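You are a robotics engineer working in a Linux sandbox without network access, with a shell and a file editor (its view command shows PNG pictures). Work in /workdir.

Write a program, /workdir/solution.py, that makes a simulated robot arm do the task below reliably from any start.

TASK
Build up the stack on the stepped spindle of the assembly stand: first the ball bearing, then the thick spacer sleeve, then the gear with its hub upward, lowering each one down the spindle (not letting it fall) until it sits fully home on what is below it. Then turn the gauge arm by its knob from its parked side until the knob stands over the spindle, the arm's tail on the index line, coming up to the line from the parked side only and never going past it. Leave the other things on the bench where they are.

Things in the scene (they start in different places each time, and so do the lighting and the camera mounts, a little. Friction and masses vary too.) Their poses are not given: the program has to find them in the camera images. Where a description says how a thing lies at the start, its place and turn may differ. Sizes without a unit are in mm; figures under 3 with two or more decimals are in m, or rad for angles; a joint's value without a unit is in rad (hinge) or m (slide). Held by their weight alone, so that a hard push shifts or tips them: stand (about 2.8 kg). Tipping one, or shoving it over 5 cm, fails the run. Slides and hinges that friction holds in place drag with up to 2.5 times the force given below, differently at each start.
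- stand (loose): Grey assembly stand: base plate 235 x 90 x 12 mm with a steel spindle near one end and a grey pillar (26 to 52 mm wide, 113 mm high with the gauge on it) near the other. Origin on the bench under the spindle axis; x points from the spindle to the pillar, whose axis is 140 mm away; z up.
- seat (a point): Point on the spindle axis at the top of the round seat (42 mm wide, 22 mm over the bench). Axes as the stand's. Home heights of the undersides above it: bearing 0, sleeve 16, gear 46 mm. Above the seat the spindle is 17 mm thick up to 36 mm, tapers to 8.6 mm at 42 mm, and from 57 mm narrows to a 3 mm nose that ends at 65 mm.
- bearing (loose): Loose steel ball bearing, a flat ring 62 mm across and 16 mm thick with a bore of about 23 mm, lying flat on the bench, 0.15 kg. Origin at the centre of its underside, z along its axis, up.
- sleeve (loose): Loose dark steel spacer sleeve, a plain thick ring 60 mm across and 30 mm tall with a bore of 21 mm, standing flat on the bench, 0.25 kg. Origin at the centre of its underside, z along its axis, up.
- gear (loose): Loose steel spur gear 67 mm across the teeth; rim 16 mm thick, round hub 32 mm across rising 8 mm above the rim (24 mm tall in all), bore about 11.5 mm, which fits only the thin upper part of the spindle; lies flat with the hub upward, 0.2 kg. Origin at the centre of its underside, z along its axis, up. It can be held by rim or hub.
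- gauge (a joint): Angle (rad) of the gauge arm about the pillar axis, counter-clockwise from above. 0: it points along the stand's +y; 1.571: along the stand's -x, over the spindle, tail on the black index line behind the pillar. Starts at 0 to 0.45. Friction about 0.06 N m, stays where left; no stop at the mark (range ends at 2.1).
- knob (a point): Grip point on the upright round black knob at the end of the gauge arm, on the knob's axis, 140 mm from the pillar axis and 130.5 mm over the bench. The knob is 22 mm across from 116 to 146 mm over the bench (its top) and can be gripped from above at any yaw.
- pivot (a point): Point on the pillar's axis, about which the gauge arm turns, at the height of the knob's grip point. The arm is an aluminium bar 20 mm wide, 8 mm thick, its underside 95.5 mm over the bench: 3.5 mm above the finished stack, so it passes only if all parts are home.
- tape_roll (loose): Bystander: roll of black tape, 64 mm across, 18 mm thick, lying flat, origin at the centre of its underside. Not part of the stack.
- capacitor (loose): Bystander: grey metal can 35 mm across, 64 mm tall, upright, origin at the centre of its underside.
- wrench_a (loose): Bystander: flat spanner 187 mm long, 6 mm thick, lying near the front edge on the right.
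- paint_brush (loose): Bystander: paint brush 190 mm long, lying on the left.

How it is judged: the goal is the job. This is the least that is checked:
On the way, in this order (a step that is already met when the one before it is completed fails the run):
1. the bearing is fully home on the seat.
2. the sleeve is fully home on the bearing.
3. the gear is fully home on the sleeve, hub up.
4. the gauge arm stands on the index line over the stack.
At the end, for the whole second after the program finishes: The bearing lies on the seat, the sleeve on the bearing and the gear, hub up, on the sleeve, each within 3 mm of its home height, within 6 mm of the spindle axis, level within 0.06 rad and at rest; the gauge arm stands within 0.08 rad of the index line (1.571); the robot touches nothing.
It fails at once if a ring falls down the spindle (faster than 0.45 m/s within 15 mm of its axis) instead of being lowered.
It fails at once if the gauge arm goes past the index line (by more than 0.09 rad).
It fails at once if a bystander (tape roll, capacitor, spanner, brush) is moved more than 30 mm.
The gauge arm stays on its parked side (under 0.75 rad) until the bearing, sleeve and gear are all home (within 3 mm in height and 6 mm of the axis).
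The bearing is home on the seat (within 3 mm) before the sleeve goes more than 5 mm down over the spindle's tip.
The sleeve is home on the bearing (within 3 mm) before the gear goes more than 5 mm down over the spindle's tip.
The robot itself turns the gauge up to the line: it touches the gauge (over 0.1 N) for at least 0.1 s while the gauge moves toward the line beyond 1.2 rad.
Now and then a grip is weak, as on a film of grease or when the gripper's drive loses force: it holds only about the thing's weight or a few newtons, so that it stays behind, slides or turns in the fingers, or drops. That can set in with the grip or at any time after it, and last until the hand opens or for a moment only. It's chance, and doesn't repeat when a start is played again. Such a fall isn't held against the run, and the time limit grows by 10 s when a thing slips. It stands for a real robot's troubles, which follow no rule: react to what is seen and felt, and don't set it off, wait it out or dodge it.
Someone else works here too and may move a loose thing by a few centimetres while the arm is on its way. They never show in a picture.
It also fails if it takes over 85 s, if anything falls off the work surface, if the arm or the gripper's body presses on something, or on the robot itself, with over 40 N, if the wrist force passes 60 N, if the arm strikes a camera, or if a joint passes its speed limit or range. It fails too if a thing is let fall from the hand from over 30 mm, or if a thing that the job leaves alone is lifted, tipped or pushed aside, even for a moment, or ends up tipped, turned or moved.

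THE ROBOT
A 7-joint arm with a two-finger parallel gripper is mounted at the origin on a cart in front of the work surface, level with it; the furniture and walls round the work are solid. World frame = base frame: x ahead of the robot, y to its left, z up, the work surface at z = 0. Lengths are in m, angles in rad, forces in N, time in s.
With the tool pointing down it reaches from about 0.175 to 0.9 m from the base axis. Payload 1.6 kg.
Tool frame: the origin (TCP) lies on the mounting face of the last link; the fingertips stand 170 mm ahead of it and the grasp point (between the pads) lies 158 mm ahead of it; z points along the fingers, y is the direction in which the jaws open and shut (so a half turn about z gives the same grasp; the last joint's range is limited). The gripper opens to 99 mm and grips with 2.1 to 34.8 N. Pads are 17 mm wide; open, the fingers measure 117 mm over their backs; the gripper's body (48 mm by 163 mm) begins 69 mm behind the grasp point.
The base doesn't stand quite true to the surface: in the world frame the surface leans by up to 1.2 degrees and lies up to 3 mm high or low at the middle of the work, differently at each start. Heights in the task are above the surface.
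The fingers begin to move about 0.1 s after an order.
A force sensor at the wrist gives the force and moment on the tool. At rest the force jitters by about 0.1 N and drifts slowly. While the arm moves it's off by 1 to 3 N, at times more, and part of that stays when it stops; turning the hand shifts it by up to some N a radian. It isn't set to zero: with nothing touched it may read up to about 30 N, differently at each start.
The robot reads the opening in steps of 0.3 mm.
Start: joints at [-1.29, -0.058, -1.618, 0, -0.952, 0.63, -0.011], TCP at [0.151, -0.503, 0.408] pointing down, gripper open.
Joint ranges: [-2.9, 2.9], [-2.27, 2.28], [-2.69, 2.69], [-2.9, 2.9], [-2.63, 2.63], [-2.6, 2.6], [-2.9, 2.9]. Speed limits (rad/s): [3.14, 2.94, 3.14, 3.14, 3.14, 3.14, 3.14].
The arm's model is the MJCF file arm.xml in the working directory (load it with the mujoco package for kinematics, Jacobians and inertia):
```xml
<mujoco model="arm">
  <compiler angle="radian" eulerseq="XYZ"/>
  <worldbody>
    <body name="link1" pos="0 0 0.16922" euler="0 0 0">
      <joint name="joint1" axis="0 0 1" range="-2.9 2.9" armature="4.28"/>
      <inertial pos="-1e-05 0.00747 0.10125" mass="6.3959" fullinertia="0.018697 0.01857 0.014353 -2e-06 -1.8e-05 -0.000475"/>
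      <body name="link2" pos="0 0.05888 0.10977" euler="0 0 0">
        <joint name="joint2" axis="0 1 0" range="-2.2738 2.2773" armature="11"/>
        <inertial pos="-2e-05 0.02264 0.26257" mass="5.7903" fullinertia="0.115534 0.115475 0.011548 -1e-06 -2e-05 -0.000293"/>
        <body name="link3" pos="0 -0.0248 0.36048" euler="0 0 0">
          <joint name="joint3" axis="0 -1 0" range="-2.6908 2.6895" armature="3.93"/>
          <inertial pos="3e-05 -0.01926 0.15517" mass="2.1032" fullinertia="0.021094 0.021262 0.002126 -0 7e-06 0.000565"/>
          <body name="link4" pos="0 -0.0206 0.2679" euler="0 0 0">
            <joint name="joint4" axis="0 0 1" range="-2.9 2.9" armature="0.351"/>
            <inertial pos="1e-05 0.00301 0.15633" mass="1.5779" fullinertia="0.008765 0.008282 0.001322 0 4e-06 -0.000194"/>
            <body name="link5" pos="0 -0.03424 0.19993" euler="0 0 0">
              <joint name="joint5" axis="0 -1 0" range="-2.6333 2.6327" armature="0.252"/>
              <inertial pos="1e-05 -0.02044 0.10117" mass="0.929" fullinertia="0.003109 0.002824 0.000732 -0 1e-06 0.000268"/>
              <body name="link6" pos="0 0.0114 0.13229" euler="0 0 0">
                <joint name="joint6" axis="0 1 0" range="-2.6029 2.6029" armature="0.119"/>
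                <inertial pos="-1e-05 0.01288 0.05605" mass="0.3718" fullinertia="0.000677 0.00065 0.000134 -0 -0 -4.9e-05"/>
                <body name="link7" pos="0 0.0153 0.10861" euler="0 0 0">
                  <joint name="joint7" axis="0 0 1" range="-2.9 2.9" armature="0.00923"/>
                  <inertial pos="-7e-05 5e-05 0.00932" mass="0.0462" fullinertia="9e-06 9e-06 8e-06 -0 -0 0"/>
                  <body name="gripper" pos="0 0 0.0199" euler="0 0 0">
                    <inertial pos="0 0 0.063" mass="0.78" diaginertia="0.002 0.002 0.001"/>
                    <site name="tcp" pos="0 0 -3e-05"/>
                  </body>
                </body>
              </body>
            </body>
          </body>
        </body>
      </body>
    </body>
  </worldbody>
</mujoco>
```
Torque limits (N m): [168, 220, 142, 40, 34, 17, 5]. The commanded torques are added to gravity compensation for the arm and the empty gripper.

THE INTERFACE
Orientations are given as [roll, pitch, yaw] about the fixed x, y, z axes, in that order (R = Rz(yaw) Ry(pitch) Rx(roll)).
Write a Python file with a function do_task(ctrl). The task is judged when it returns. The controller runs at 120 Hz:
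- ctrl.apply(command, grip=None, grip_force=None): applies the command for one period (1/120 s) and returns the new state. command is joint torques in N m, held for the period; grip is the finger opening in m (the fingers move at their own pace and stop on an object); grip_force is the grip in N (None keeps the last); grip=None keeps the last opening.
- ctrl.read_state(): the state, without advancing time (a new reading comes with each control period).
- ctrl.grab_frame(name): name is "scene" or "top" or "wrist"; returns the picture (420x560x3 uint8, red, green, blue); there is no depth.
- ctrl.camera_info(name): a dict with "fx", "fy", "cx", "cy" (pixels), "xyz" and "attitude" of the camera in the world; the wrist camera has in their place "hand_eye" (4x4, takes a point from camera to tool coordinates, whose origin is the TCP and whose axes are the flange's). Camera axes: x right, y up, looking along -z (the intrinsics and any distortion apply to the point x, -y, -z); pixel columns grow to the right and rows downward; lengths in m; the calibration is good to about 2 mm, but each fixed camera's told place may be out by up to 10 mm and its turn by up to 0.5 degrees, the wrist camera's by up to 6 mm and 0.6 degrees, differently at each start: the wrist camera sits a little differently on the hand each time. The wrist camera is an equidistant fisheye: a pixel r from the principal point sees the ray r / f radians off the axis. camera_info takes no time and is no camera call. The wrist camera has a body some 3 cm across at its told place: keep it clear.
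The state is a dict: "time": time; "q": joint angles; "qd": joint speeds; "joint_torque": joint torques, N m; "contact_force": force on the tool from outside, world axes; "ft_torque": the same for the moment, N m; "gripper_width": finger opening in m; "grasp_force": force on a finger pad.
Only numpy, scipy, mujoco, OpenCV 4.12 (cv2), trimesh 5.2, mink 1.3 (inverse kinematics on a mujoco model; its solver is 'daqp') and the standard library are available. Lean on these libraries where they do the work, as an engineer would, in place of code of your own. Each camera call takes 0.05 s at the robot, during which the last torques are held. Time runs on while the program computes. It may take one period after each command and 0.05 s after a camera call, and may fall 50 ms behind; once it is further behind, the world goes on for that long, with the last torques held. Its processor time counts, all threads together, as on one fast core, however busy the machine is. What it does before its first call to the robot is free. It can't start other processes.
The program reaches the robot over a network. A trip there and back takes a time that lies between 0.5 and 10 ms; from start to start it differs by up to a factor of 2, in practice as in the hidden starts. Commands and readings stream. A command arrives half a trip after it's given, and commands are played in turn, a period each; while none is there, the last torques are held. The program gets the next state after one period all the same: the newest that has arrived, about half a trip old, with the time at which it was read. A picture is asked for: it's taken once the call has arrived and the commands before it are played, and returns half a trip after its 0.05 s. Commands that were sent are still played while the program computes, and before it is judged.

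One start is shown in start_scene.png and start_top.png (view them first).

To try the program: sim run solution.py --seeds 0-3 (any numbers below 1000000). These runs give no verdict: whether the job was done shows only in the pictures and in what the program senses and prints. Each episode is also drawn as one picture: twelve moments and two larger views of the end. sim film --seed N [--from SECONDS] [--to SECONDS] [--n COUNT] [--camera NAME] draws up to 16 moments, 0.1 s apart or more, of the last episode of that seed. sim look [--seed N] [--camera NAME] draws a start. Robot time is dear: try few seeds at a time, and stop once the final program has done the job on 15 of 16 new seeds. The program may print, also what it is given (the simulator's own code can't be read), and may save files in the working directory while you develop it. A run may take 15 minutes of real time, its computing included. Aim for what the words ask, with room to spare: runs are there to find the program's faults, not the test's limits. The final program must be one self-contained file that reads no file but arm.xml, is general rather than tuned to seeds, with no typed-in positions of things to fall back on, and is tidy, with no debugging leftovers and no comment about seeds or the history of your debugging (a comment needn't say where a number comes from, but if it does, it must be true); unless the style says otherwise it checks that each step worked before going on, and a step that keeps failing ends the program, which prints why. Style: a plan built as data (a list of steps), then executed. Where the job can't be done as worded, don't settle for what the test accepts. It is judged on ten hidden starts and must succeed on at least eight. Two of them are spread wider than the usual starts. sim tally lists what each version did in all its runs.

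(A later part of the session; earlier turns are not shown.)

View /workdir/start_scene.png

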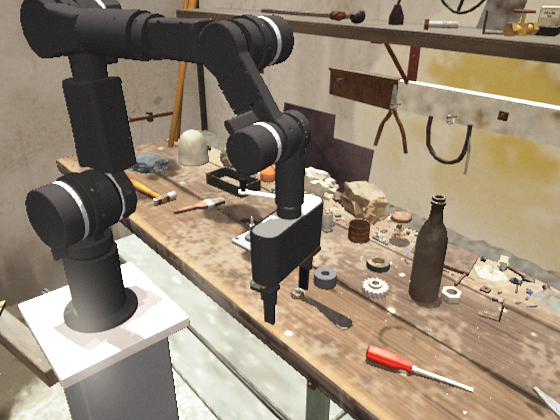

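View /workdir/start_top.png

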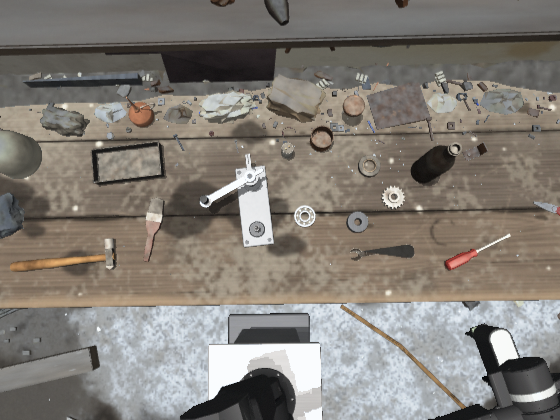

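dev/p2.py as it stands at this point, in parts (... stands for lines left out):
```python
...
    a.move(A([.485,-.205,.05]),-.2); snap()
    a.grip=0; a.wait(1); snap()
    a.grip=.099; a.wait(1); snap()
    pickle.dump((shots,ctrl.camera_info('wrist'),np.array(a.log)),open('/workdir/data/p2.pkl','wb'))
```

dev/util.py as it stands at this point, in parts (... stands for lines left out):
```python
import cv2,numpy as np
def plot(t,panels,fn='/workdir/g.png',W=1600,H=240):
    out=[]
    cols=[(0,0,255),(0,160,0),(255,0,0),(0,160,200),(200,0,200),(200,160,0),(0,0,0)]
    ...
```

```bash
cd /workdir/dev; cat > part1.py <<'E'
"""Stack bearing, sleeve and gear on the stand's spindle, then turn the gauge to its index line.

The top camera gives rough places. The wrist camera, calibrated on the stand during the run, gives
exact ones by fitting known outlines to picture edges. Rings are lowered under force control.
The job is the list PLAN at the end of the file. Lengths are in m, angles in rad, forces in N.

A pose is the vector [x, y, z, yaw, lean_x, lean_y]: a turn about z, followed by the rotation
vector (lean_x, lean_y, 0).
"""
import time
from dataclasses import dataclass

import cv2
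import mink
import mujoco
import numpy as np
from scipy.optimize import least_squares

cv2.setNumThreads(1)


# ---------------------------------------------------------------------------------- dimensions

@dataclass(frozen=True)
class Ring:
    name: str
    radius: float
    height: float  # of the rim
    bore: float  # radius
    home: float  # height of the underside over the bench when stacked
    circles: tuple  # radii of the circular edges that show from above
    teeth: int = 0


BEARING = Ring("bearing", 0.031, 0.016, 0.0115, 0.022, (0.031, 0.025, 0.0115))
SLEEVE = Ring("sleeve", 0.030, 0.030, 0.0105, 0.038, (0.030, 0.0105))
GEAR = Ring("gear", 0.0335, 0.016, 0.00575, 0.068, (0.0315, 0.009), teeth=20)
RINGS = (BEARING, SLEEVE, GEAR)

PLATE = ((-0.045, 0.190), (-0.045, 0.045), (0.0, 0.012))  # x, y and z extents in the stand's frame
SEAT_RADIUS, SEAT_TOP, SPINDLE_TOP = 0.021, 0.022, 0.087
PILLAR_X, PILLAR_RADIUS, PILLAR_TOP = 0.140, 0.026, 0.113
BAR = ((0.030, 0.120), (-0.010, 0.010), (0.0955, 0.1035))  # plain part of the gauge arm, from the pivot
KNOB_ARM, KNOB_RADIUS, KNOB_GRIP, KNOB_TOP = 0.140, 0.011, 0.1325, 0.146
INDEX_ANGLE = np.pi / 2

DT = 1 / 120
TCP_TO_GRASP = 0.158
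GRASP_TO_TIP = 0.012
FULL_OPEN = 0.099


class StepFailed(Exception):
    """A step did not work; it may be tried again."""


# ------------------------------------------------------------------------------------ geometry

def rotation(pose):
    c, s = np.cos(pose[3]), np.sin(pose[3])
    lean = cv2.Rodrigues(np.array([pose[4], pose[5], 0.0]))[0]
    return lean @ np.array([[c, -s, 0], [s, c, 0], [0, 0, 1]])


def to_world(pose, points):
    return np.asarray(points) @ rotation(pose).T + pose[:3]


def to_local(pose, points):
    return (np.asarray(points) - pose[:3]) @ rotation(pose)


def offset(pose, x=0.0, y=0.0, z=0.0, yaw=0.0):
    """The pose shifted along its own axes, then turned about its own z."""
    return np.r_[to_world(pose, [x, y, z]), pose[3] + yaw, pose[4:]]


def axis(pose):
    return rotation(pose)[:, 2]


def lean_to(direction):
    """The lean that takes +z to a unit vector."""
    return np.array([-direction[1], direction[0]]) / np.sinc(np.arccos(min(direction[2], 1)) / np.pi)


def wrap(angle):
    return (angle + np.pi) % (2 * np.pi) - np.pi


def gauge_frame(stand, angle):
    """Pose on the bench under the pivot, with x along the gauge arm."""
    return offset(stand, x=PILLAR_X, yaw=np.pi / 2 + angle)


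def circle(radius, z=0.0, count=24):
    a = np.arange(count) * 2 * np.pi / count
    return np.c_[radius * np.cos(a), radius * np.sin(a), np.full(count, z)]


def cylinder(radius, bottom, top):
    return np.r_[circle(radius, bottom), circle(radius, top)]


def lattice(extents, count=5):
    return np.stack(np.meshgrid(*(np.linspace(*e, count) for e in extents)), -1).reshape(-1, 3)


# An outline is an N x 6 array of silhouette points and their tangents, as seen from `eye`,
# all in the frame of the thing.

def cylinder_outline(eye, radius, bottom, top, count=72):
    out = circle(1.0, count=count)
    points = radius * out
    points[:, 2] = np.where(out @ eye > radius, bottom, top)
    return np.c_[points, np.cross([0, 0, 1], out)]


def bore_outline(eye, radius, height):
    """Border of what shows through a bore."""
    arcs = []
    for z, other_end in ((0, height), (height, 0)):
        rim = cylinder_outline(eye, radius, z, z, 32)
        crossing = eye + (rim[:, :3] - eye) * (other_end - eye[2]) / (z - eye[2])
        arcs.append(rim[np.hypot(*crossing[:, :2].T) < radius - 0.002])
    return np.vstack(arcs)


def ring_outline(eye, ring):
    if ring.teeth:
        return cylinder_outline(eye, ring.radius, 0, ring.height, 8 * ring.teeth)
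    return np.r_[cylinder_outline(eye, ring.radius, 0, ring.height), bore_outline(eye, ring.bore, ring.height)]


def box_outline(eye, extents, across=(0, 1)):
    sides = []
    for k in across:
        along = np.arange(extents[1 - k][0] + 0.005, extents[1 - k][1] - 0.004, 0.004)
        for sign, place in zip((-1, 1), extents[k]):
            side = np.zeros((len(along), 6))
            side[:, k], side[:, 1 - k], side[:, 4 - k] = place, along, 1
            side[:, 2] = extents[2][0 if sign * (eye[k] - place) > 0 else 1]
            sides.append(side)
    return np.vstack(sides)


def stand_outline(eye, seat_bare):
    plate = box_outline(eye, PLATE)
    return np.r_[plate, cylinder_outline(eye, SEAT_RADIUS, PLATE[2][1], SEAT_TOP, 48)] if seat_bare else plate


E
cat > part2.py <<'E'
# -------------------------------------------------------------------------------------- vision

class View:
    """A picture and the camera that took it.

    `tint`, the log ratio of blue to red, tells metal from wood and hardly changes in shadow;
    `shade` is the log brightness.
    """

    def __init__(self, picture, info, camera, tool=None):
        self.focal = np.array([info["fx"], info["fy"]])
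        self.centre = np.array([info["cx"], info["cy"]])
        self.camera, self.tool = camera, tool  # 4x4 poses in the world; no tool for a fixed camera
        self.rgb = cv2.GaussianBlur(picture.astype(np.float32), (0, 0), 0.5 if tool is None else 0.8)
        log = cv2.log(self.rgb + 8)
        self.tint, self.shade = log[..., 2] - log[..., 0], log[..., 1].copy()
        self.clear = np.zeros(picture.shape[:2], np.float32)
        self.clear[3:-3, 3:-3] = 1

    @property
    def eye(self):
        return self.camera[:3, 3]

    def project(self, points):
        ray = (points - self.eye) @ (self.camera[:3, :3] * [1, -1, -1])
        if self.tool is None:
            scale = 1 / ray[..., 2]
        else:
            off_axis = np.hypot(ray[..., 0], ray[..., 1]) + 1e-12
            scale = np.arctan2(off_axis, ray[..., 2]) / off_axis
        return ray[..., :2] * scale[..., None] * self.focal + self.centre

    def without(self, solids):
        """The mask of usable pixels, less those that some convex solids cover."""
        clear = self.clear.copy()
        for points in solids:
            cv2.fillConvexPoly(clear, cv2.convexHull(self.project(points).astype(np.int32)), 0)
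        return clear

    def hide_gripper(self, opening):
        gap = opening / 2 - 0.004
        boxes = [((-0.027, 0.027), (y, y + 0.03), (0.03, 0.097)) for y in np.arange(-0.09, 0.08, 0.03)]
        for side in (-1, 1):
            boxes.append(((-0.012, 0.012), (side * gap, side * (gap + 0.018)), (0.12, 0.173)))
            boxes.append(((-0.016, 0.016), (side * gap, side * (gap + 0.036)), (0.09, 0.125)))
        self.clear = self.without(lattice(box) @ self.tool[:3, :3].T + self.tool[:3, 3] for box in boxes)


def sample(image, pixels, border=cv2.BORDER_REPLICATE):
    return cv2.remap(image, pixels.astype(np.float32), None, cv2.INTER_LINEAR, borderMode=border)


class Overhead:
    """A view redrawn to scale on a square of the plane z = 0 of a pose. Rows run along y, columns along x."""

    def __init__(self, view, pose, half_size, cell):
        self.pose, self.cell = pose, cell
        steps = cell * np.arange(-round(half_size / cell), round(half_size / cell) + 1)
        self.points = to_world(pose, np.stack(np.broadcast_arrays(steps, steps[:, None], 0.0), -1))
        pixels = view.project(self.points)
        self.tint, self.shade = sample(view.tint, pixels), sample(view.shade, pixels)
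        self.clear = cv2.erode(sample(view.clear, pixels), np.ones((3, 3))) > 0.99

    def gradient(self, image):
        image = cv2.GaussianBlur(image, (0, 0), 0.8)
        return (cv2.Sobel(image, -1, 1, 0) + 1j * cv2.Sobel(image, -1, 0, 1)) / 8 * self.clear

    def correlate(self, field, xy, expected):
        """Mean agreement of a complex field with values expected at offsets xy, for every cell."""
        cells = np.round(xy / self.cell).astype(int)
        low = cells.min(0)
        kernel = np.zeros(np.ptp(cells, axis=0)[::-1] + 1, np.complex64)
        np.add.at(kernel, tuple((cells - low).T[::-1]), expected / len(cells))
        return sum(cv2.filter2D(np.float32(part(field)), -1, np.float32(part(kernel)),
                                anchor=tuple((-low).tolist()), borderType=cv2.BORDER_CONSTANT)
                   for part in (np.real, np.imag))


def spot_stand(view, near, half_size, turns, hold):
    """Rough pose of the stand: a light bluish rectangle with a dark round seat near one end."""
    plan = Overhead(view, offset(near, z=PLATE[2][1]), half_size, 0.004)
    gradient = plan.gradient(plan.tint + 0.2 * plan.shade)
    field = gradient / (np.abs(gradient) + 0.02)
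    rim, seat = box_outline(np.zeros(3), PLATE), circle(SEAT_RADIUS, count=40)
    xy = np.r_[rim[:, :2], seat[:, :2]] @ [1, 1j]
    uphill = np.r_[-np.sign(rim[:, :2]) * rim[:, [4, 3]], seat[:, :2] / SEAT_RADIUS] @ [1, 1j]
    found = []
    for turn in turns:
        hold()
        turned = xy * np.exp(1j * turn)
        score = plan.correlate(field, np.c_[turned.real, turned.imag], uphill * np.exp(1j * turn))
        found.append((score.max(), turn, plan.points.reshape(-1, 3)[score.argmax()]))
    _, turn, point = max(found, key=lambda f: f[0])
    return offset(np.r_[point, wrap(near[3] + turn), near[4:]], z=-PLATE[2][1])


def ring_features(view, ring, pose):
    radii = np.arange(0.002, 0.0405, 0.001)
    points = radii[:, None, None] * circle(1.0, count=120) + [0, 0, ring.height]
    pixels = view.project(to_world(pose, points))
    tint, shade = sample(view.tint, pixels), sample(view.shade, pixels)
    band = lambda im, a, b: im[(radii > a - 1e-4) & (radii < b + 1e-4)]
    sp = np.abs(np.fft.rfft(band(shade, .030, .033).mean(0))) / 60
    return dict(blue=np.median(band(tint,.014,.027))-np.median(band(tint,.037,.04)),
      bright=np.median(band(shade,.026,.028).mean(0)-band(shade,.037,.04).mean(0)),
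      groove=np.median(np.minimum(band(shade,.026,.03).max(0),band(shade,.012,.016).max(0))-band(shade,.018,.024).min(0)),
      teeth=np.linalg.norm(sp[19:22]), rest=np.linalg.norm(sp[[14,15,16,24,25,26]])/1.41,
      inner=np.median(band(tint,.013,.017))-np.median(band(tint,.023,.027)))


def ring_candidates(view, ring, near, half_size, count):
    """The places where circular edges of a ring's sizes show best, as (roundness, pose)."""
    plan = Overhead(view, offset(near, z=ring.height), half_size, 0.002)
    gradients = plan.gradient(plan.tint), 0.2 * plan.gradient(plan.shade)
    field = sum(g**2 for g in gradients) / (sum(np.abs(g)**2 for g in gradients) + 0.012**2)
    xy = np.vstack([circle(r, count=round(r * 3000)) for r in ring.circles])[:, :2]
    score = plan.correlate(field, xy, np.exp(2j * np.arctan2(xy[:, 1], xy[:, 0])))
    found = []
    for _ in range(count):
        _, best, _, (column, row) = cv2.minMaxLoc(score)
        found.append((best, offset(np.r_[plan.points[row, column], near[3:]], z=-ring.height)))
        cv2.circle(score, (column, row), 10, -1, -1)
    return found


def find_edges(view, clear, pose, outline, reach, teeth=0):
    """Search `reach` pixels to either side of an outline for the picture's edges.

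    Returns the outline points that have one, and the edges' pixels and normals.
    """
    world = to_world(pose, outline[:, :3])
    pixels = view.project(world)
    along = view.project(world + 1e-4 * outline[:, 3:] @ rotation(pose).T) - pixels
    along /= np.linalg.norm(along, axis=1, keepdims=True)
    normal = along[:, ::-1] * [-1, 1]
    steps = np.arange(-reach - 3, reach + 3.1, 0.5)
    lines = pixels[:, None] + steps[:, None] * normal[:, None]

    def change(image):
        shifts = (-0.5, 0, 0.5) if teeth else (-1.2, 0, 1.2)
        profile = np.mean([sample(image, lines + s * along[:, None]) for s in shifts], 0)
        return profile[:, 2:] - profile[:, :-2]

    steps = steps[1:-1]
    strength = cv2.blur(change(view.tint), (3, 1))
    strength = np.hypot(strength, 0.12 * change(view.shade))
    peak = np.argmax(strength * (np.abs(steps) <= reach) * (1 - 0.4 * (steps / reach)**2), 1)
    rows = np.arange(len(peak))
    # A log ratio puts an edge too far to its darker side; plain colour has no such bias.
    window = peak[:, None] + np.arange(-4, 5)
    weight = (change(view.rgb)**2).sum(2)[rows[:, None], window] + 1e-6
    shift = (weight * steps[window]).sum(1) / weight.sum(1)
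    edges = pixels + shift[:, None] * normal
    visible = sample(clear, np.stack([pixels, edges], 1)).min(1) > 0.99
    good = visible & (strength[rows, peak] > 0.012)
    if teeth:  # only the outermost edge of each pitch lies on the tip circle
        tips = np.where(good, shift, -np.inf).reshape(teeth, -1).argmax(1) + rows[::len(rows) // teeth]
        visible = np.isin(rows, tips[visible.reshape(teeth, -1).all(1)])
        good &= visible
    return Edges(view, outline[good, :3], edges[good], normal[good], visible.sum())


@dataclass
class Edges:
    view: View
    points: np.ndarray
    pixels: np.ndarray
    normals: np.ndarray
    sought: int

    def misfit(self, pose):
        return ((self.view.project(to_world(pose, self.points)) - self.pixels) * self.normals).sum(1)


def fit_outline(views, place, outline, spread, hold, reaches=(8, 4, 2.5), covers=None, teeth=0):
    """Fit parameters x, expected within `spread` of zero, so that a thing at place(x) matches the views.

    `covers` gives the solids that hide parts of the outline. Returns x and the share of the
    visible outline that lies on an edge.
    """
    spread = np.asarray(spread)
    scaled = np.zeros(len(spread))

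    def misfit(scaled):
        hold()
        pose = place(scaled * spread)
        return np.concatenate([e.misfit(pose) for e in edges])

    def residuals(scaled, tolerance):
        error = misfit(scaled) / tolerance
        return np.r_[np.sign(error) * np.sqrt(np.log1p(error**2)), scaled]

    for reach in reaches:
        pose = place(scaled * spread)
        edges = [find_edges(v, v.without(covers(pose) if covers else ()), pose,
                            outline(to_local(pose, v.eye)), reach, teeth) for v in views]
        scaled = least_squares(residuals, scaled, args=(reach / 5,), ftol=1e-3, max_nfev=12).x
    support = np.sum(np.abs(misfit(scaled)) < 1.0) / max(sum(e.sought for e in edges), 8)
    return scaled * spread, support


def stand_covers(stand, gauge, stacked):
    """What may hide the plate's rim and the seat."""
    solids = [to_world(stand, cylinder(0.010, SEAT_TOP, SPINDLE_TOP)),
              to_world(offset(stand, x=PILLAR_X), cylinder(PILLAR_RADIUS + 0.003, 0.012, PILLAR_TOP)),
              to_world(stand, lattice(((PILLAR_X, PILLAR_X + 0.07), (-0.01, 0.01), (0.08, 0.1)), 3))]
    frame = gauge_frame(stand, gauge)
    solids += [to_world(frame, lattice(((x, x + 0.07), (-0.018, 0.018), BAR[2]), 3)) for x in (-0.05, 0.02, 0.09)]
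    return solids + [to_world(stand, cylinder(r.radius + 0.003, r.home, r.home + r.height)) for r in stacked]


def spot_gauge(view, stand):
    """Rough gauge angle: where a bright bar ends in a black knob."""
    bar = lattice((BAR[0], (-0.007, 0.007), (BAR[2][1],) * 2), 6)
    knob = circle(0.6 * KNOB_RADIUS, KNOB_TOP) + [KNOB_ARM, 0, 0]

    def contrast(angle):
        frame = gauge_frame(stand, angle)
        light, dark = (sample(view.shade, view.project(to_world(frame, p))[None]).mean() for p in (bar, knob))
        return light - dark

    return max(np.arange(-0.2, 2.1, 0.02), key=contrast)


def calibrate(views, hand_eye, stand, gauge, hold):
    """Fit the stand's pose and the wrist camera's mounting together."""
    def mounting(x):
        error = np.eye(4)
        error[:3, :3], error[:3, 3] = cv2.Rodrigues(x[9:])[0], x[6:9]
        return hand_eye @ error

    def place(x):
        for view in views:
            view.camera = view.tool @ mounting(x)
        return stand + x[:6]

    spread = [0.02, 0.02, 0.005, 0.05, 0.015, 0.015] + [0.004] * 3 + [0.007] * 3
    x, support = fit_outline(views, place, lambda eye: stand_outline(eye, True), spread, hold,
                             (16, 8, 4, 2.5), lambda pose: stand_covers(pose, gauge, ()))
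    return place(x), mounting(x), support


E
cat > t1.py <<'E'
exec(open('part1.py').read()+open('part2.py').read())
import pickle;from util import *
from scipy.spatial.transform import Rotation
np.set_printoptions(precision=4,suppress=True,linewidth=200)
def topview(i,im):
    T=np.eye(4);T[:3,:3]=Rotation.from_euler('xyz',i['attitude']).as_matrix();T[:3,3]=i['xyz'];return View(im,i,T)
no=lambda:0
if __name__=='__main__':
  out=[];near=np.array([.55,-.05,0,0,0,0.])
  for s in range(24):
    i,im=pickle.load(open(f'../data/s{s}.pkl','rb'))['top'];v=topview(i,im);t=time.time()
    st=spot_stand(v,near,.45,np.arange(-np.pi,np.pi,.06),no);g=spot_gauge(v,st);t1=time.time()-t
    o=cv2.resize(im[...,::-1],None,fx=2,fy=2)
    for p in v.project(np.r_[to_world(st,box_outline(np.array([0,0,1]),PLATE)[::3,:3]),[to_world(gauge_frame(st,g),[.14,0,.146])]]): cv2.circle(o,tuple((p*2+.5).astype(int)),1,(0,0,255),-1)
    print(s,st[[0,1,3]],round(g,2),round(t1,2))
    for k,r in enumerate(RINGS):
        for j,(sc,p) in enumerate(ring_candidates(v,r,near,.45,4)):
            if s<5: print('   ',r.name,round(sc,2),p[:2],{a:round(float(b),2) for a,b in ring_features(v,r,p).items()})
            if j==0: cv2.putText(o,r.name[0],tuple((v.project(p[:3])*2+[20,k*10]).astype(int)),0,.7,(0,255,255),2)
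    out.append(o[230:570,380:920])
  mont(out[:15],3)
E
python t1.py
cat > t2.py <<'E'
from t1 import *
s,i,L=pickle.load(open('/workdir/data/p2.pkl','rb'))
def wv(k,H):
    (p,R),im=s[k];T=np.eye(4);T[:3,:3]=R;T[:3,3]=p;v=View(im,i,T@H,T);v.hide_gripper(.099);return v
vs=[wv(k,i['hand_eye']) for k in range(5)]
st=spot_stand(vs[1],np.array([.46,.03,0,-.2,0,0]),.22,np.arange(-.3,.3,.04),no);g=spot_gauge(vs[1],st);print(st,g)
t=time.time();st,H,sup=calibrate(vs,i['hand_eye'],st,g,no);print(st,H[:3,3]-i['hand_eye'][:3,3],sup,time.time()-t)
out=[]
for v in vs:
    cl=v.without(stand_covers(st,g,()));e=find_edges(v,cl,st,stand_outline(to_local(st,v.eye),True),4);m=e.misfit(st)
    P=e.points;print([np.round(np.median(m[q]),2) if q.any() else None for q in (P[:,0]==PLATE[0][0],P[:,0]==PLATE[0][1],P[:,1]==-.045,P[:,1]==.045)]);print(m[np.hypot(P[:,0],P[:,1])<.03].round(1))
    o=cv2.resize((v.rgb[...,::-1]*(.6+.4*cl[...,None])+40*(1-cl[...,None])).astype('u1'),None,fx=1.5,fy=1.5)
    for p,mm in zip(e.pixels,m): cv2.circle(o,tuple((p*1.5+.75).astype(int)),1,(0,255,0) if abs(mm)<1 else (0,0,255),-1)
    out.append(o)
mont(out[:4],2,'/workdir/g.png')
for r,xy in zip(RINGS,[(.485,-.205),(.554,-.14),(.5,-.377)]):
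  for k in (0,4,5,6,7,8):
    v=wv(k,H);l=to_local(st,[*xy,0]);near=offset(st,l[0],l[1])
    sc,p=ring_candidates(v,r,near,.06,1)[0];t=time.time()
    x,sup=fit_outline([v],lambda x:offset(p,*x),lambda e:ring_outline(e,r),[.01,.01,.01],no,teeth=r.teeth)
    x2,sup=fit_outline([v],lambda x:offset(p,*x),lambda e:ring_outline(e,r),[.01,.01],no,teeth=r.teeth)
    print(r.name,k,round(sc,2),offset(p,*x2)[:3],x[2].round(4),round(sup,2),round(time.time()-t,3),{a:round(float(b),2) for a,b in ring_features(v,r,offset(p,*x2)).items()})
E
python t2.py
```

View /workdir/m.png

View /workdir/g.png

```text
0 [ 0.446   0.058  -0.2616] 0.36 0.69
    bearing 0.72 [ 0.558 -0.142] {'blue': 0.18, 'bright': -0.07, 'groove': -0.01, 'teeth': 0.01, 'rest': 0.01, 'inner': -0.0}
    bearing 0.66 [ 0.486 -0.206] {'blue': 0.16, 'bright': 0.58, 'groove': 0.19, 'teeth': 0.01, 'rest': 0.01, 'inner': -0.01}
    bearing 0.62 [ 0.744 -0.186] {'blue': -0.0, 'bright': -0.15, 'groove': -0.23, 'teeth': 0.01, 'rest': 0.01, 'inner': 0.07}
    bearing 0.56 [ 0.688 -0.336] {'blue': 0.01, 'bright': 0.07, 'groove': 0.02, 'teeth': 0.01, 'rest': 0.01, 'inner': -0.07}
    sleeve 0.91 [ 0.556 -0.14 ] {'blue': 0.18, 'bright': -0.07, 'groove': -0.02, 'teeth': 0.01, 'rest': 0.01, 'inner': 0.0}
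    sleeve 0.91 [ 0.484 -0.202] {'blue': 0.17, 'bright': 0.59, 'groove': 0.19, 'teeth': 0.01, 'rest': 0.01, 'inner': -0.01}
    sleeve 0.72 [ 0.5   -0.374] {'blue': 0.14, 'bright': 0.57, 'groove': 0.05, 'teeth': 0.05, 'rest': 0.01, 'inner': -0.0}
    sleeve 0.59 [ 0.736 -0.176] {'blue': -0.09, 'bright': -0.31, 'groove': 0.01, 'teeth': 0.01, 'rest': 0.02, 'inner': 0.04}
    gear 0.92 [ 0.486 -0.204] {'blue': 0.16, 'bright': 0.58, 'groove': 0.19, 'teeth': 0.01, 'rest': 0.01, 'inner': -0.01}
    gear 0.89 [ 0.558 -0.14 ] {'blue': 0.18, 'bright': -0.07, 'groove': -0.01, 'teeth': 0.01, 'rest': 0.01, 'inner': 0.0}
    gear 0.75 [ 0.502 -0.376] {'blue': 0.15, 'bright': 0.58, 'groove': 0.01, 'teeth': 0.03, 'rest': 0.01, 'inner': -0.0}
    gear 0.65 [ 0.738 -0.178] {'blue': -0.09, 'bright': -0.3, 'groove': 0.01, 'teeth': 0.01, 'rest': 0.01, 'inner': 0.04}
1 [0.466  0.138  0.2184] 0.1 0.73
    bearing 0.78 [ 0.54  -0.258] {'blue': 0.25, 'bright': 0.26, 'groove': -0.01, 'teeth': 0.01, 'rest': 0.01, 'inner': 0.0}
    bearing 0.71 [ 0.472 -0.036] {'blue': 0.1, 'bright': 0.92, 'groove': 0.22, 'teeth': 0.01, 'rest': 0.01, 'inner': -0.0}
    bearing 0.6 [ 0.73 -0.17] {'blue': -0.03, 'bright': -0.28, 'groove': -0.11, 'teeth': 0.01, 'rest': 0.01, 'inner': 0.07}
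    bearing 0.57 [ 0.674 -0.352] {'blue': 0.04, 'bright': 0.04, 'groove': -0.03, 'teeth': 0.01, 'rest': 0.03, 'inner': -0.07}
    sleeve 0.93 [ 0.538 -0.256] {'blue': 0.25, 'bright': 0.26, 'groove': -0.03, 'teeth': 0.01, 'rest': 0.01, 'inner': 0.0}
    sleeve 0.92 [ 0.47  -0.036] {'blue': 0.1, 'bright': 0.89, 'groove': 0.2, 'teeth': 0.01, 'rest': 0.01, 'inner': -0.01}
    sleeve 0.65 [ 0.576 -0.098] {'blue': 0.08, 'bright': 0.37, 'groove': 0.07, 'teeth': 0.07, 'rest': 0.02, 'inner': -0.0}
    sleeve 0.61 [ 0.678 -0.354] {'blue': 0.02, 'bright': 0.2, 'groove': -0.07, 'teeth': 0.01, 'rest': 0.02, 'inner': -0.12}
    gear 0.92 [ 0.538 -0.256] {'blue': 0.25, 'bright': 0.21, 'groove': -0.07, 'teeth': 0.02, 'rest': 0.01, 'inner': 0.0}
    gear 0.91 [ 0.472 -0.036] {'blue': 0.1, 'bright': 0.92, 'groove': 0.22, 'teeth': 0.01, 'rest': 0.01, 'inner': -0.0}
    gear 0.71 [ 0.74 -0.17] {'blue': -0.07, 'bright': -0.63, 'groove': 0.02, 'teeth': 0.01, 'rest': 0.01, 'inner': 0.06}
    gear 0.64 [ 0.578 -0.1  ] {'blue': 0.08, 'bright': 0.39, 'groove': 0.07, 'teeth': 0.07, 'rest': 0.02, 'inner': -0.0}
2 [ 0.466   0.018  -0.2016] 0.22 0.63
    bearing 0.77 [ 0.452 -0.252] {'blue': 0.32, 'bright': 0.04, 'groove': -0.01, 'teeth': 0.01, 'rest': 0.01, 'inner': 0.0}
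    bearing 0.65 [ 0.726 -0.404] {'blue': 0.02, 'bright': 0.22, 'groove': -0.06, 'teeth': 0.01, 'rest': 0.01, 'inner': -0.11}
    bearing 0.64 [ 0.65  -0.202] {'blue': 0.09, 'bright': 0.42, 'groove': 0.23, 'teeth': 0.0, 'rest': 0.01, 'inner': -0.01}
    bearing 0.58 [ 0.748 -0.184] {'blue': 0.02, 'bright': -0.08, 'groove': -0.14, 'teeth': 0.01, 'rest': 0.02, 'inner': 0.06}
    sleeve 0.96 [ 0.45 -0.25] {'blue': 0.32, 'bright': 0.03, 'groove': -0.02, 'teeth': 0.01, 'rest': 0.01, 'inner': 0.0}
    sleeve 0.88 [ 0.646 -0.2  ] {'blue': 0.09, 'bright': 0.42, 'groove': 0.22, 'teeth': 0.0, 'rest': 0.01, 'inner': -0.01}
    sleeve 0.71 [ 0.724 -0.4  ] {'blue': 0.02, 'bright': 0.29, 'groove': -0.14, 'teeth': 0.01, 'rest': 0.01, 'inner': -0.12}
    sleeve 0.65 [ 0.606 -0.316] {'blue': 0.1, 'bright': 0.57, 'groove': 0.12, 'teeth': 0.06, 'rest': 0.01, 'inner': -0.01}
    gear 0.96 [ 0.452 -0.252] {'blue': 0.32, 'bright': 0.04, 'groove': -0.01, 'teeth': 0.01, 'rest': 0.01, 'inner': 0.0}
    gear 0.87 [ 0.648 -0.202] {'blue': 0.09, 'bright': 0.4, 'groove': 0.22, 'teeth': 0.0, 'rest': 0.01, 'inner': -0.0}
    gear 0.71 [ 0.73  -0.404] {'blue': 0.01, 'bright': 0.31, 'groove': -0.1, 'teeth': 0.01, 'rest': 0.01, 'inner': -0.11}
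    gear 0.69 [ 0.608 -0.318] {'blue': 0.1, 'bright': 0.56, 'groove': 0.09, 'teeth': 0.05, 'rest': 0.01, 'inner': -0.01}
3 [0.494  0.002  0.0384] 1.22 0.58
    bearing 0.77 [ 0.486 -0.28 ] {'blue': 0.28, 'bright': 0.12, 'groove': -0.03, 'teeth': 0.0, 'rest': 0.01, 'inner': -0.0}
    bearing 0.64 [ 0.616 -0.248] {'blue': 0.09, 'bright': 0.48, 'groove': 0.23, 'teeth': 0.01, 'rest': 0.02, 'inner': -0.0}
    bearing 0.58 [ 0.744 -0.186] {'blue': -0.03, 'bright': -0.02, 'groove': -0.22, 'teeth': 0.01, 'rest': 0.01, 'inner': 0.04}
    bearing 0.56 [ 0.656 -0.342] {'blue': 0.02, 'bright': -0.1, 'groove': 0.09, 'teeth': 0.01, 'rest': 0.02, 'inner': -0.04}
    sleeve 0.94 [ 0.486 -0.278] {'blue': 0.28, 'bright': 0.13, 'groove': -0.02, 'teeth': 0.0, 'rest': 0.01, 'inner': 0.0}
    sleeve 0.84 [ 0.614 -0.246] {'blue': 0.09, 'bright': 0.51, 'groove': 0.23, 'teeth': 0.01, 'rest': 0.02, 'inner': -0.0}
    sleeve 0.75 [ 0.488 -0.13 ] {'blue': 0.12, 'bright': 0.56, 'groove': 0.05, 'teeth': 0.04, 'rest': 0.03, 'inner': 0.0}
    sleeve 0.62 [ 0.732 -0.184] {'blue': -0.09, 'bright': -0.14, 'groove': -0.0, 'teeth': 0.01, 'rest': 0.02, 'inner': 0.05}
    gear 0.94 [ 0.486 -0.28 ] {'blue': 0.28, 'bright': 0.12, 'groove': -0.03, 'teeth': 0.0, 'rest': 0.01, 'inner': -0.0}
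    gear 0.87 [ 0.616 -0.248] {'blue': 0.09, 'bright': 0.48, 'groove': 0.23, 'teeth': 0.01, 'rest': 0.02, 'inner': -0.0}
    gear 0.75 [ 0.488 -0.13 ] {'blue': 0.12, 'bright': 0.57, 'groove': 0.06, 'teeth': 0.06, 'rest': 0.02, 'inner': 0.0}
    gear 0.66 [ 0.736 -0.186] {'blue': -0.08, 'bright': -0.12, 'groove': -0.0, 'teeth': 0.02, 'rest': 0.02, 'inner': 0.06}
4 [ 0.482   0.034  -0.2016] 0.26 0.61
    bearing 0.78 [ 0.504 -0.222] {'blue': 0.25, 'bright': 0.04, 'groove': -0.02, 'teeth': 0.01, 'rest': 0.02, 'inner': 0.0}
    bearing 0.65 [ 0.604 -0.32 ] {'blue': 0.12, 'bright': 0.6, 'groove': 0.2, 'teeth': 0.01, 'rest': 0.01, 'inner': -0.0}
    bearing 0.62 [ 0.726 -0.176] {'blue': -0.07, 'bright': -0.2, 'groove': -0.11, 'teeth': 0.02, 'rest': 0.02, 'inner': 0.06}
    bearing 0.59 [ 0.692 -0.336] {'blue': 0.02, 'bright': -0.09, 'groove': 0.08, 'teeth': 0.01, 'rest': 0.01, 'inner': -0.06}
    sleeve 0.93 [ 0.504 -0.22 ] {'blue': 0.24, 'bright': 0.05, 'groove': -0.02, 'teeth': 0.01, 'rest': 0.03, 'inner': 0.0}
    sleeve 0.9 [ 0.602 -0.316] {'blue': 0.12, 'bright': 0.59, 'groove': 0.19, 'teeth': 0.01, 'rest': 0.01, 'inner': -0.0}
    sleeve 0.74 [ 0.492 -0.092] {'blue': 0.12, 'bright': 0.5, 'groove': 0.04, 'teeth': 0.06, 'rest': 0.02, 'inner': -0.0}
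    sleeve 0.61 [ 0.694 -0.338] {'blue': 0.01, 'bright': 0.13, 'groove': -0.04, 'teeth': 0.01, 'rest': 0.01, 'inner': -0.11}
    gear 0.91 [ 0.604 -0.318] {'blue': 0.12, 'bright': 0.56, 'groove': 0.19, 'teeth': 0.01, 'rest': 0.01, 'inner': 0.0}
    gear 0.9 [ 0.504 -0.222] {'blue': 0.25, 'bright': 0.04, 'groove': -0.02, 'teeth': 0.01, 'rest': 0.02, 'inner': 0.0}
    gear 0.73 [ 0.492 -0.092] {'blue': 0.12, 'bright': 0.52, 'groove': 0.05, 'teeth': 0.02, 'rest': 0.02, 'inner': -0.0}
    gear 0.67 [ 0.736 -0.18 ] {'blue': -0.07, 'bright': -0.38, 'groove': -0.03, 'teeth': 0.02, 'rest': 0.02, 'inner': 0.05}
5 [ 0.414   0.082  -0.1416] 0.04 0.6
6 [ 0.458   0.094  -0.0816] 0.38 0.61
7 [ 0.534   0.034  -0.1416] 0.12 0.6
8 [0.574  0.042  0.1584] 0.38 0.64
9 [0.474  0.114  0.1584] 0.32 0.59
10 [ 0.562   0.042  -0.2016] 0.24 0.64
11 [ 0.362   0.194  -0.2616] 0.1 0.68
12 [ 0.354   0.238  -0.1416] 0.1 0.72
13 [ 0.454   0.034  -0.1416] -0.0 0.78
14 [0.526  0.046  0.1584] 0.28 0.76
15 [ 0.506   0.094  -0.2016] 0.2 0.83
16 [ 0.438  -0.018  -0.0816] 0.32 0.63
17 [ 0.434   0.002  -0.0816] 0.08 0.58
18 [ 0.426   0.09   -0.2016] 0.42 0.57
19 [ 0.382   0.222  -0.2016] 0.14 0.58
20 [ 0.502  -0.01    0.0384] 0.18 0.56
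21 [ 0.546   0.138  -0.2016] 0.26 0.55
22 [ 0.494  -0.038   0.0384] 0.24 0.56
23 [ 0.506   0.07   -0.2016] 0.3 0.6
[ 0.4326  0.056   0.     -0.26    0.      0.    ] 0.3199999999999998
[ 0.4368  0.0558  0.0006 -0.2389 -0.03   -0.0036] [-0.0048  0.0057  0.0004] 0.7404580152671756 0.1552448272705078
[np.float64(-0.05), np.float64(0.46), np.float64(0.68), np.float64(0.04)]
[-2.8 -2.9 -3.  -3.2 -2.  -1.3 -1.  -0.8 -0.7 -0.6 -0.5  1.1  1.3  1.4  1.6  1.5  1.4  1.1  0.6 -0.1 -0.  -0.1 -0.2 -0.1 -0.2 -0.4 -0.5 -0.7 -0.9 -1.1 -1.3 -1.3 -1.5 -1.7 -2.  -2.1 -2.3 -2.6]
[np.float64(-0.3), np.float64(-0.32), np.float64(-0.23), np.float64(-0.73)]
[-4.7 -4.4 -4.2 -4.  -3.7 -3.5 -3.2 -3.  -2.8 -2.3 -2.1 -1.  -0.5  0.1  0.6  0.9  1.   1.5  1.9  1.2  0.8  0.1 -0.4 -0.5 -1.2 -2.1 -2.7 -3.7 -4.  -4.3 -4.3 -4.6 -4.8 -4.7 -4.8 -4.7 -4.6]
[np.float64(0.06), None, np.float64(0.36), np.float64(-0.07)]
[-5.3 -5.1 -4.9 -4.9 -4.5 -4.1 -4.  -3.5 -3.4 -2.  -1.2  0.1  0.7  1.   1.3  1.8  2.   2.1  1.5  1.1  0.5  0.7  0.4 -0.5 -1.8 -2.4 -3.5 -4.5 -5.  -5.2  1.1  0.4]
[np.float64(0.15), np.float64(1.97), np.float64(0.08), np.float64(0.0)]
[-2.5 -2.6 -4.7 -3.9 -3.5 -2.7 -2.2 -1.9 -1.9  1.8  2.   2.2  2.1  1.6  1.5  1.3  0.7  0.1 -0.3 -0.5 -0.7 -1.3 -1.6 -1.7 -2.2 -2.6 -2.9 -3.4 -3.8 -4.  -4.6 -4.7 -5.  -5.  -5.3 -1.3 -2. ]
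[None, np.float64(0.57), np.float64(1.83), np.float64(-0.15)]
[]
bearing 0 0.73 [ 0.4827 -0.2068  0.0086] -0.0037 0.89 0.017 {'blue': 0.19, 'bright': 0.69, 'groove': 0.35, 'teeth': 0.02, 'rest': 0.01, 'inner': 0.02}
bearing 4 0.31 [ 0.495  -0.1938  0.0083] -0.0014 0.26 0.027 {'blue': 0.14, 'bright': 0.05, 'groove': 0.02, 'teeth': 0.02, 'rest': 0.03, 'inner': -0.0}
bearing 5 0.57 [ 0.4854 -0.2112  0.0088] -0.0034 0.86 0.019 {'blue': 0.2, 'bright': 0.54, 'groove': 0.34, 'teeth': 0.01, 'rest': 0.01, 'inner': 0.0}
bearing 6 0.31 [ 0.4862 -0.2127  0.0088] -0.002 0.92 0.019 {'blue': 0.19, 'bright': 0.48, 'groove': 0.3, 'teeth': 0.02, 'rest': 0.02, 'inner': -0.0}
bearing 7 0.65 [ 0.4848 -0.2053  0.0086] -0.0061 0.49 0.02 {'blue': 0.16, 'bright': 0.67, 'groove': 0.36, 'teeth': 0.02, 'rest': 0.02, 'inner': -0.0}
bearing 8 0.66 [ 0.4857 -0.2046  0.0086] -0.0066 0.37 0.022 {'blue': 0.16, 'bright': 0.67, 'groove': 0.41, 'teeth': 0.01, 'rest': 0.03, 'inner': -0.0}
sleeve 0 0.92 [ 0.551  -0.1428  0.0069] -0.0134 0.58 0.019 {'blue': 0.19, 'bright': -0.04, 'groove': 0.01, 'teeth': 0.01, 'rest': 0.01, 'inner': -0.0}
sleeve 4 0.76 [ 0.5537 -0.1397  0.0069] -0.0089 0.49 0.026 {'blue': 0.19, 'bright': -0.1, 'groove': 0.01, 'teeth': 0.04, 'rest': 0.03, 'inner': 0.0}
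sleeve 5 0.62 [ 0.5545 -0.1447  0.007 ] -0.0083 0.62 0.017 {'blue': 0.19, 'bright': -0.0, 'groove': 0.0, 'teeth': 0.02, 'rest': 0.02, 'inner': -0.0}
sleeve 6 0.08 [ 0.5012 -0.1806  0.0079] 0.0041 0.38 0.025 {'blue': -0.03, 'bright': 0.07, 'groove': 0.01, 'teeth': 0.03, 'rest': 0.04, 'inner': -0.03}
sleeve 7 0.9 [ 0.5529 -0.1431  0.007 ] -0.0102 0.44 0.022 {'blue': 0.2, 'bright': -0.06, 'groove': 0.01, 'teeth': 0.02, 'rest': 0.04, 'inner': 0.0}
sleeve 8 0.88 [ 0.5533 -0.1438  0.007 ] -0.0087 0.38 0.022 {'blue': 0.2, 'bright': -0.06, 'groove': 0.02, 'teeth': 0.03, 'rest': 0.04, 'inner': -0.0}
gear 0 0.66 [ 0.5002 -0.3745  0.0137] -0.0137 0.55 0.023 {'blue': 0.17, 'bright': 0.58, 'groove': 0.04, 'teeth': 0.14, 'rest': 0.02, 'inner': -0.0}
gear 4 0.45 [ 0.508  -0.3624  0.0134] -0.0082 0.53 0.025 {'blue': 0.16, 'bright': 0.48, 'groove': -0.06, 'teeth': 0.11, 'rest': 0.01, 'inner': -0.01}
gear 5 0.6 [ 0.5076 -0.3765  0.0138] -0.0089 0.5 0.025 {'blue': 0.15, 'bright': 0.49, 'groove': 0.0, 'teeth': 0.15, 'rest': 0.04, 'inner': -0.0}
gear 6 0.55 [ 0.5104 -0.3776  0.0138] -0.0089 0.35 0.032 {'blue': 0.15, 'bright': 0.49, 'groove': -0.01, 'teeth': 0.14, 'rest': 0.03, 'inner': -0.0}
gear 7 0.58 [ 0.5034 -0.3703  0.0136] -0.0125 0.4 0.025 {'blue': 0.16, 'bright': 0.54, 'groove': -0.02, 'teeth': 0.14, 'rest': 0.03, 'inner': -0.01}
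gear 8 0.5 [ 0.5089 -0.3582  0.0133] 0.0084 0.24 0.025 {'blue': 0.17, 'bright': 0.47, 'groove': -0.05, 'teeth': 0.07, 'rest': 0.04, 'inner': 0.0}
```

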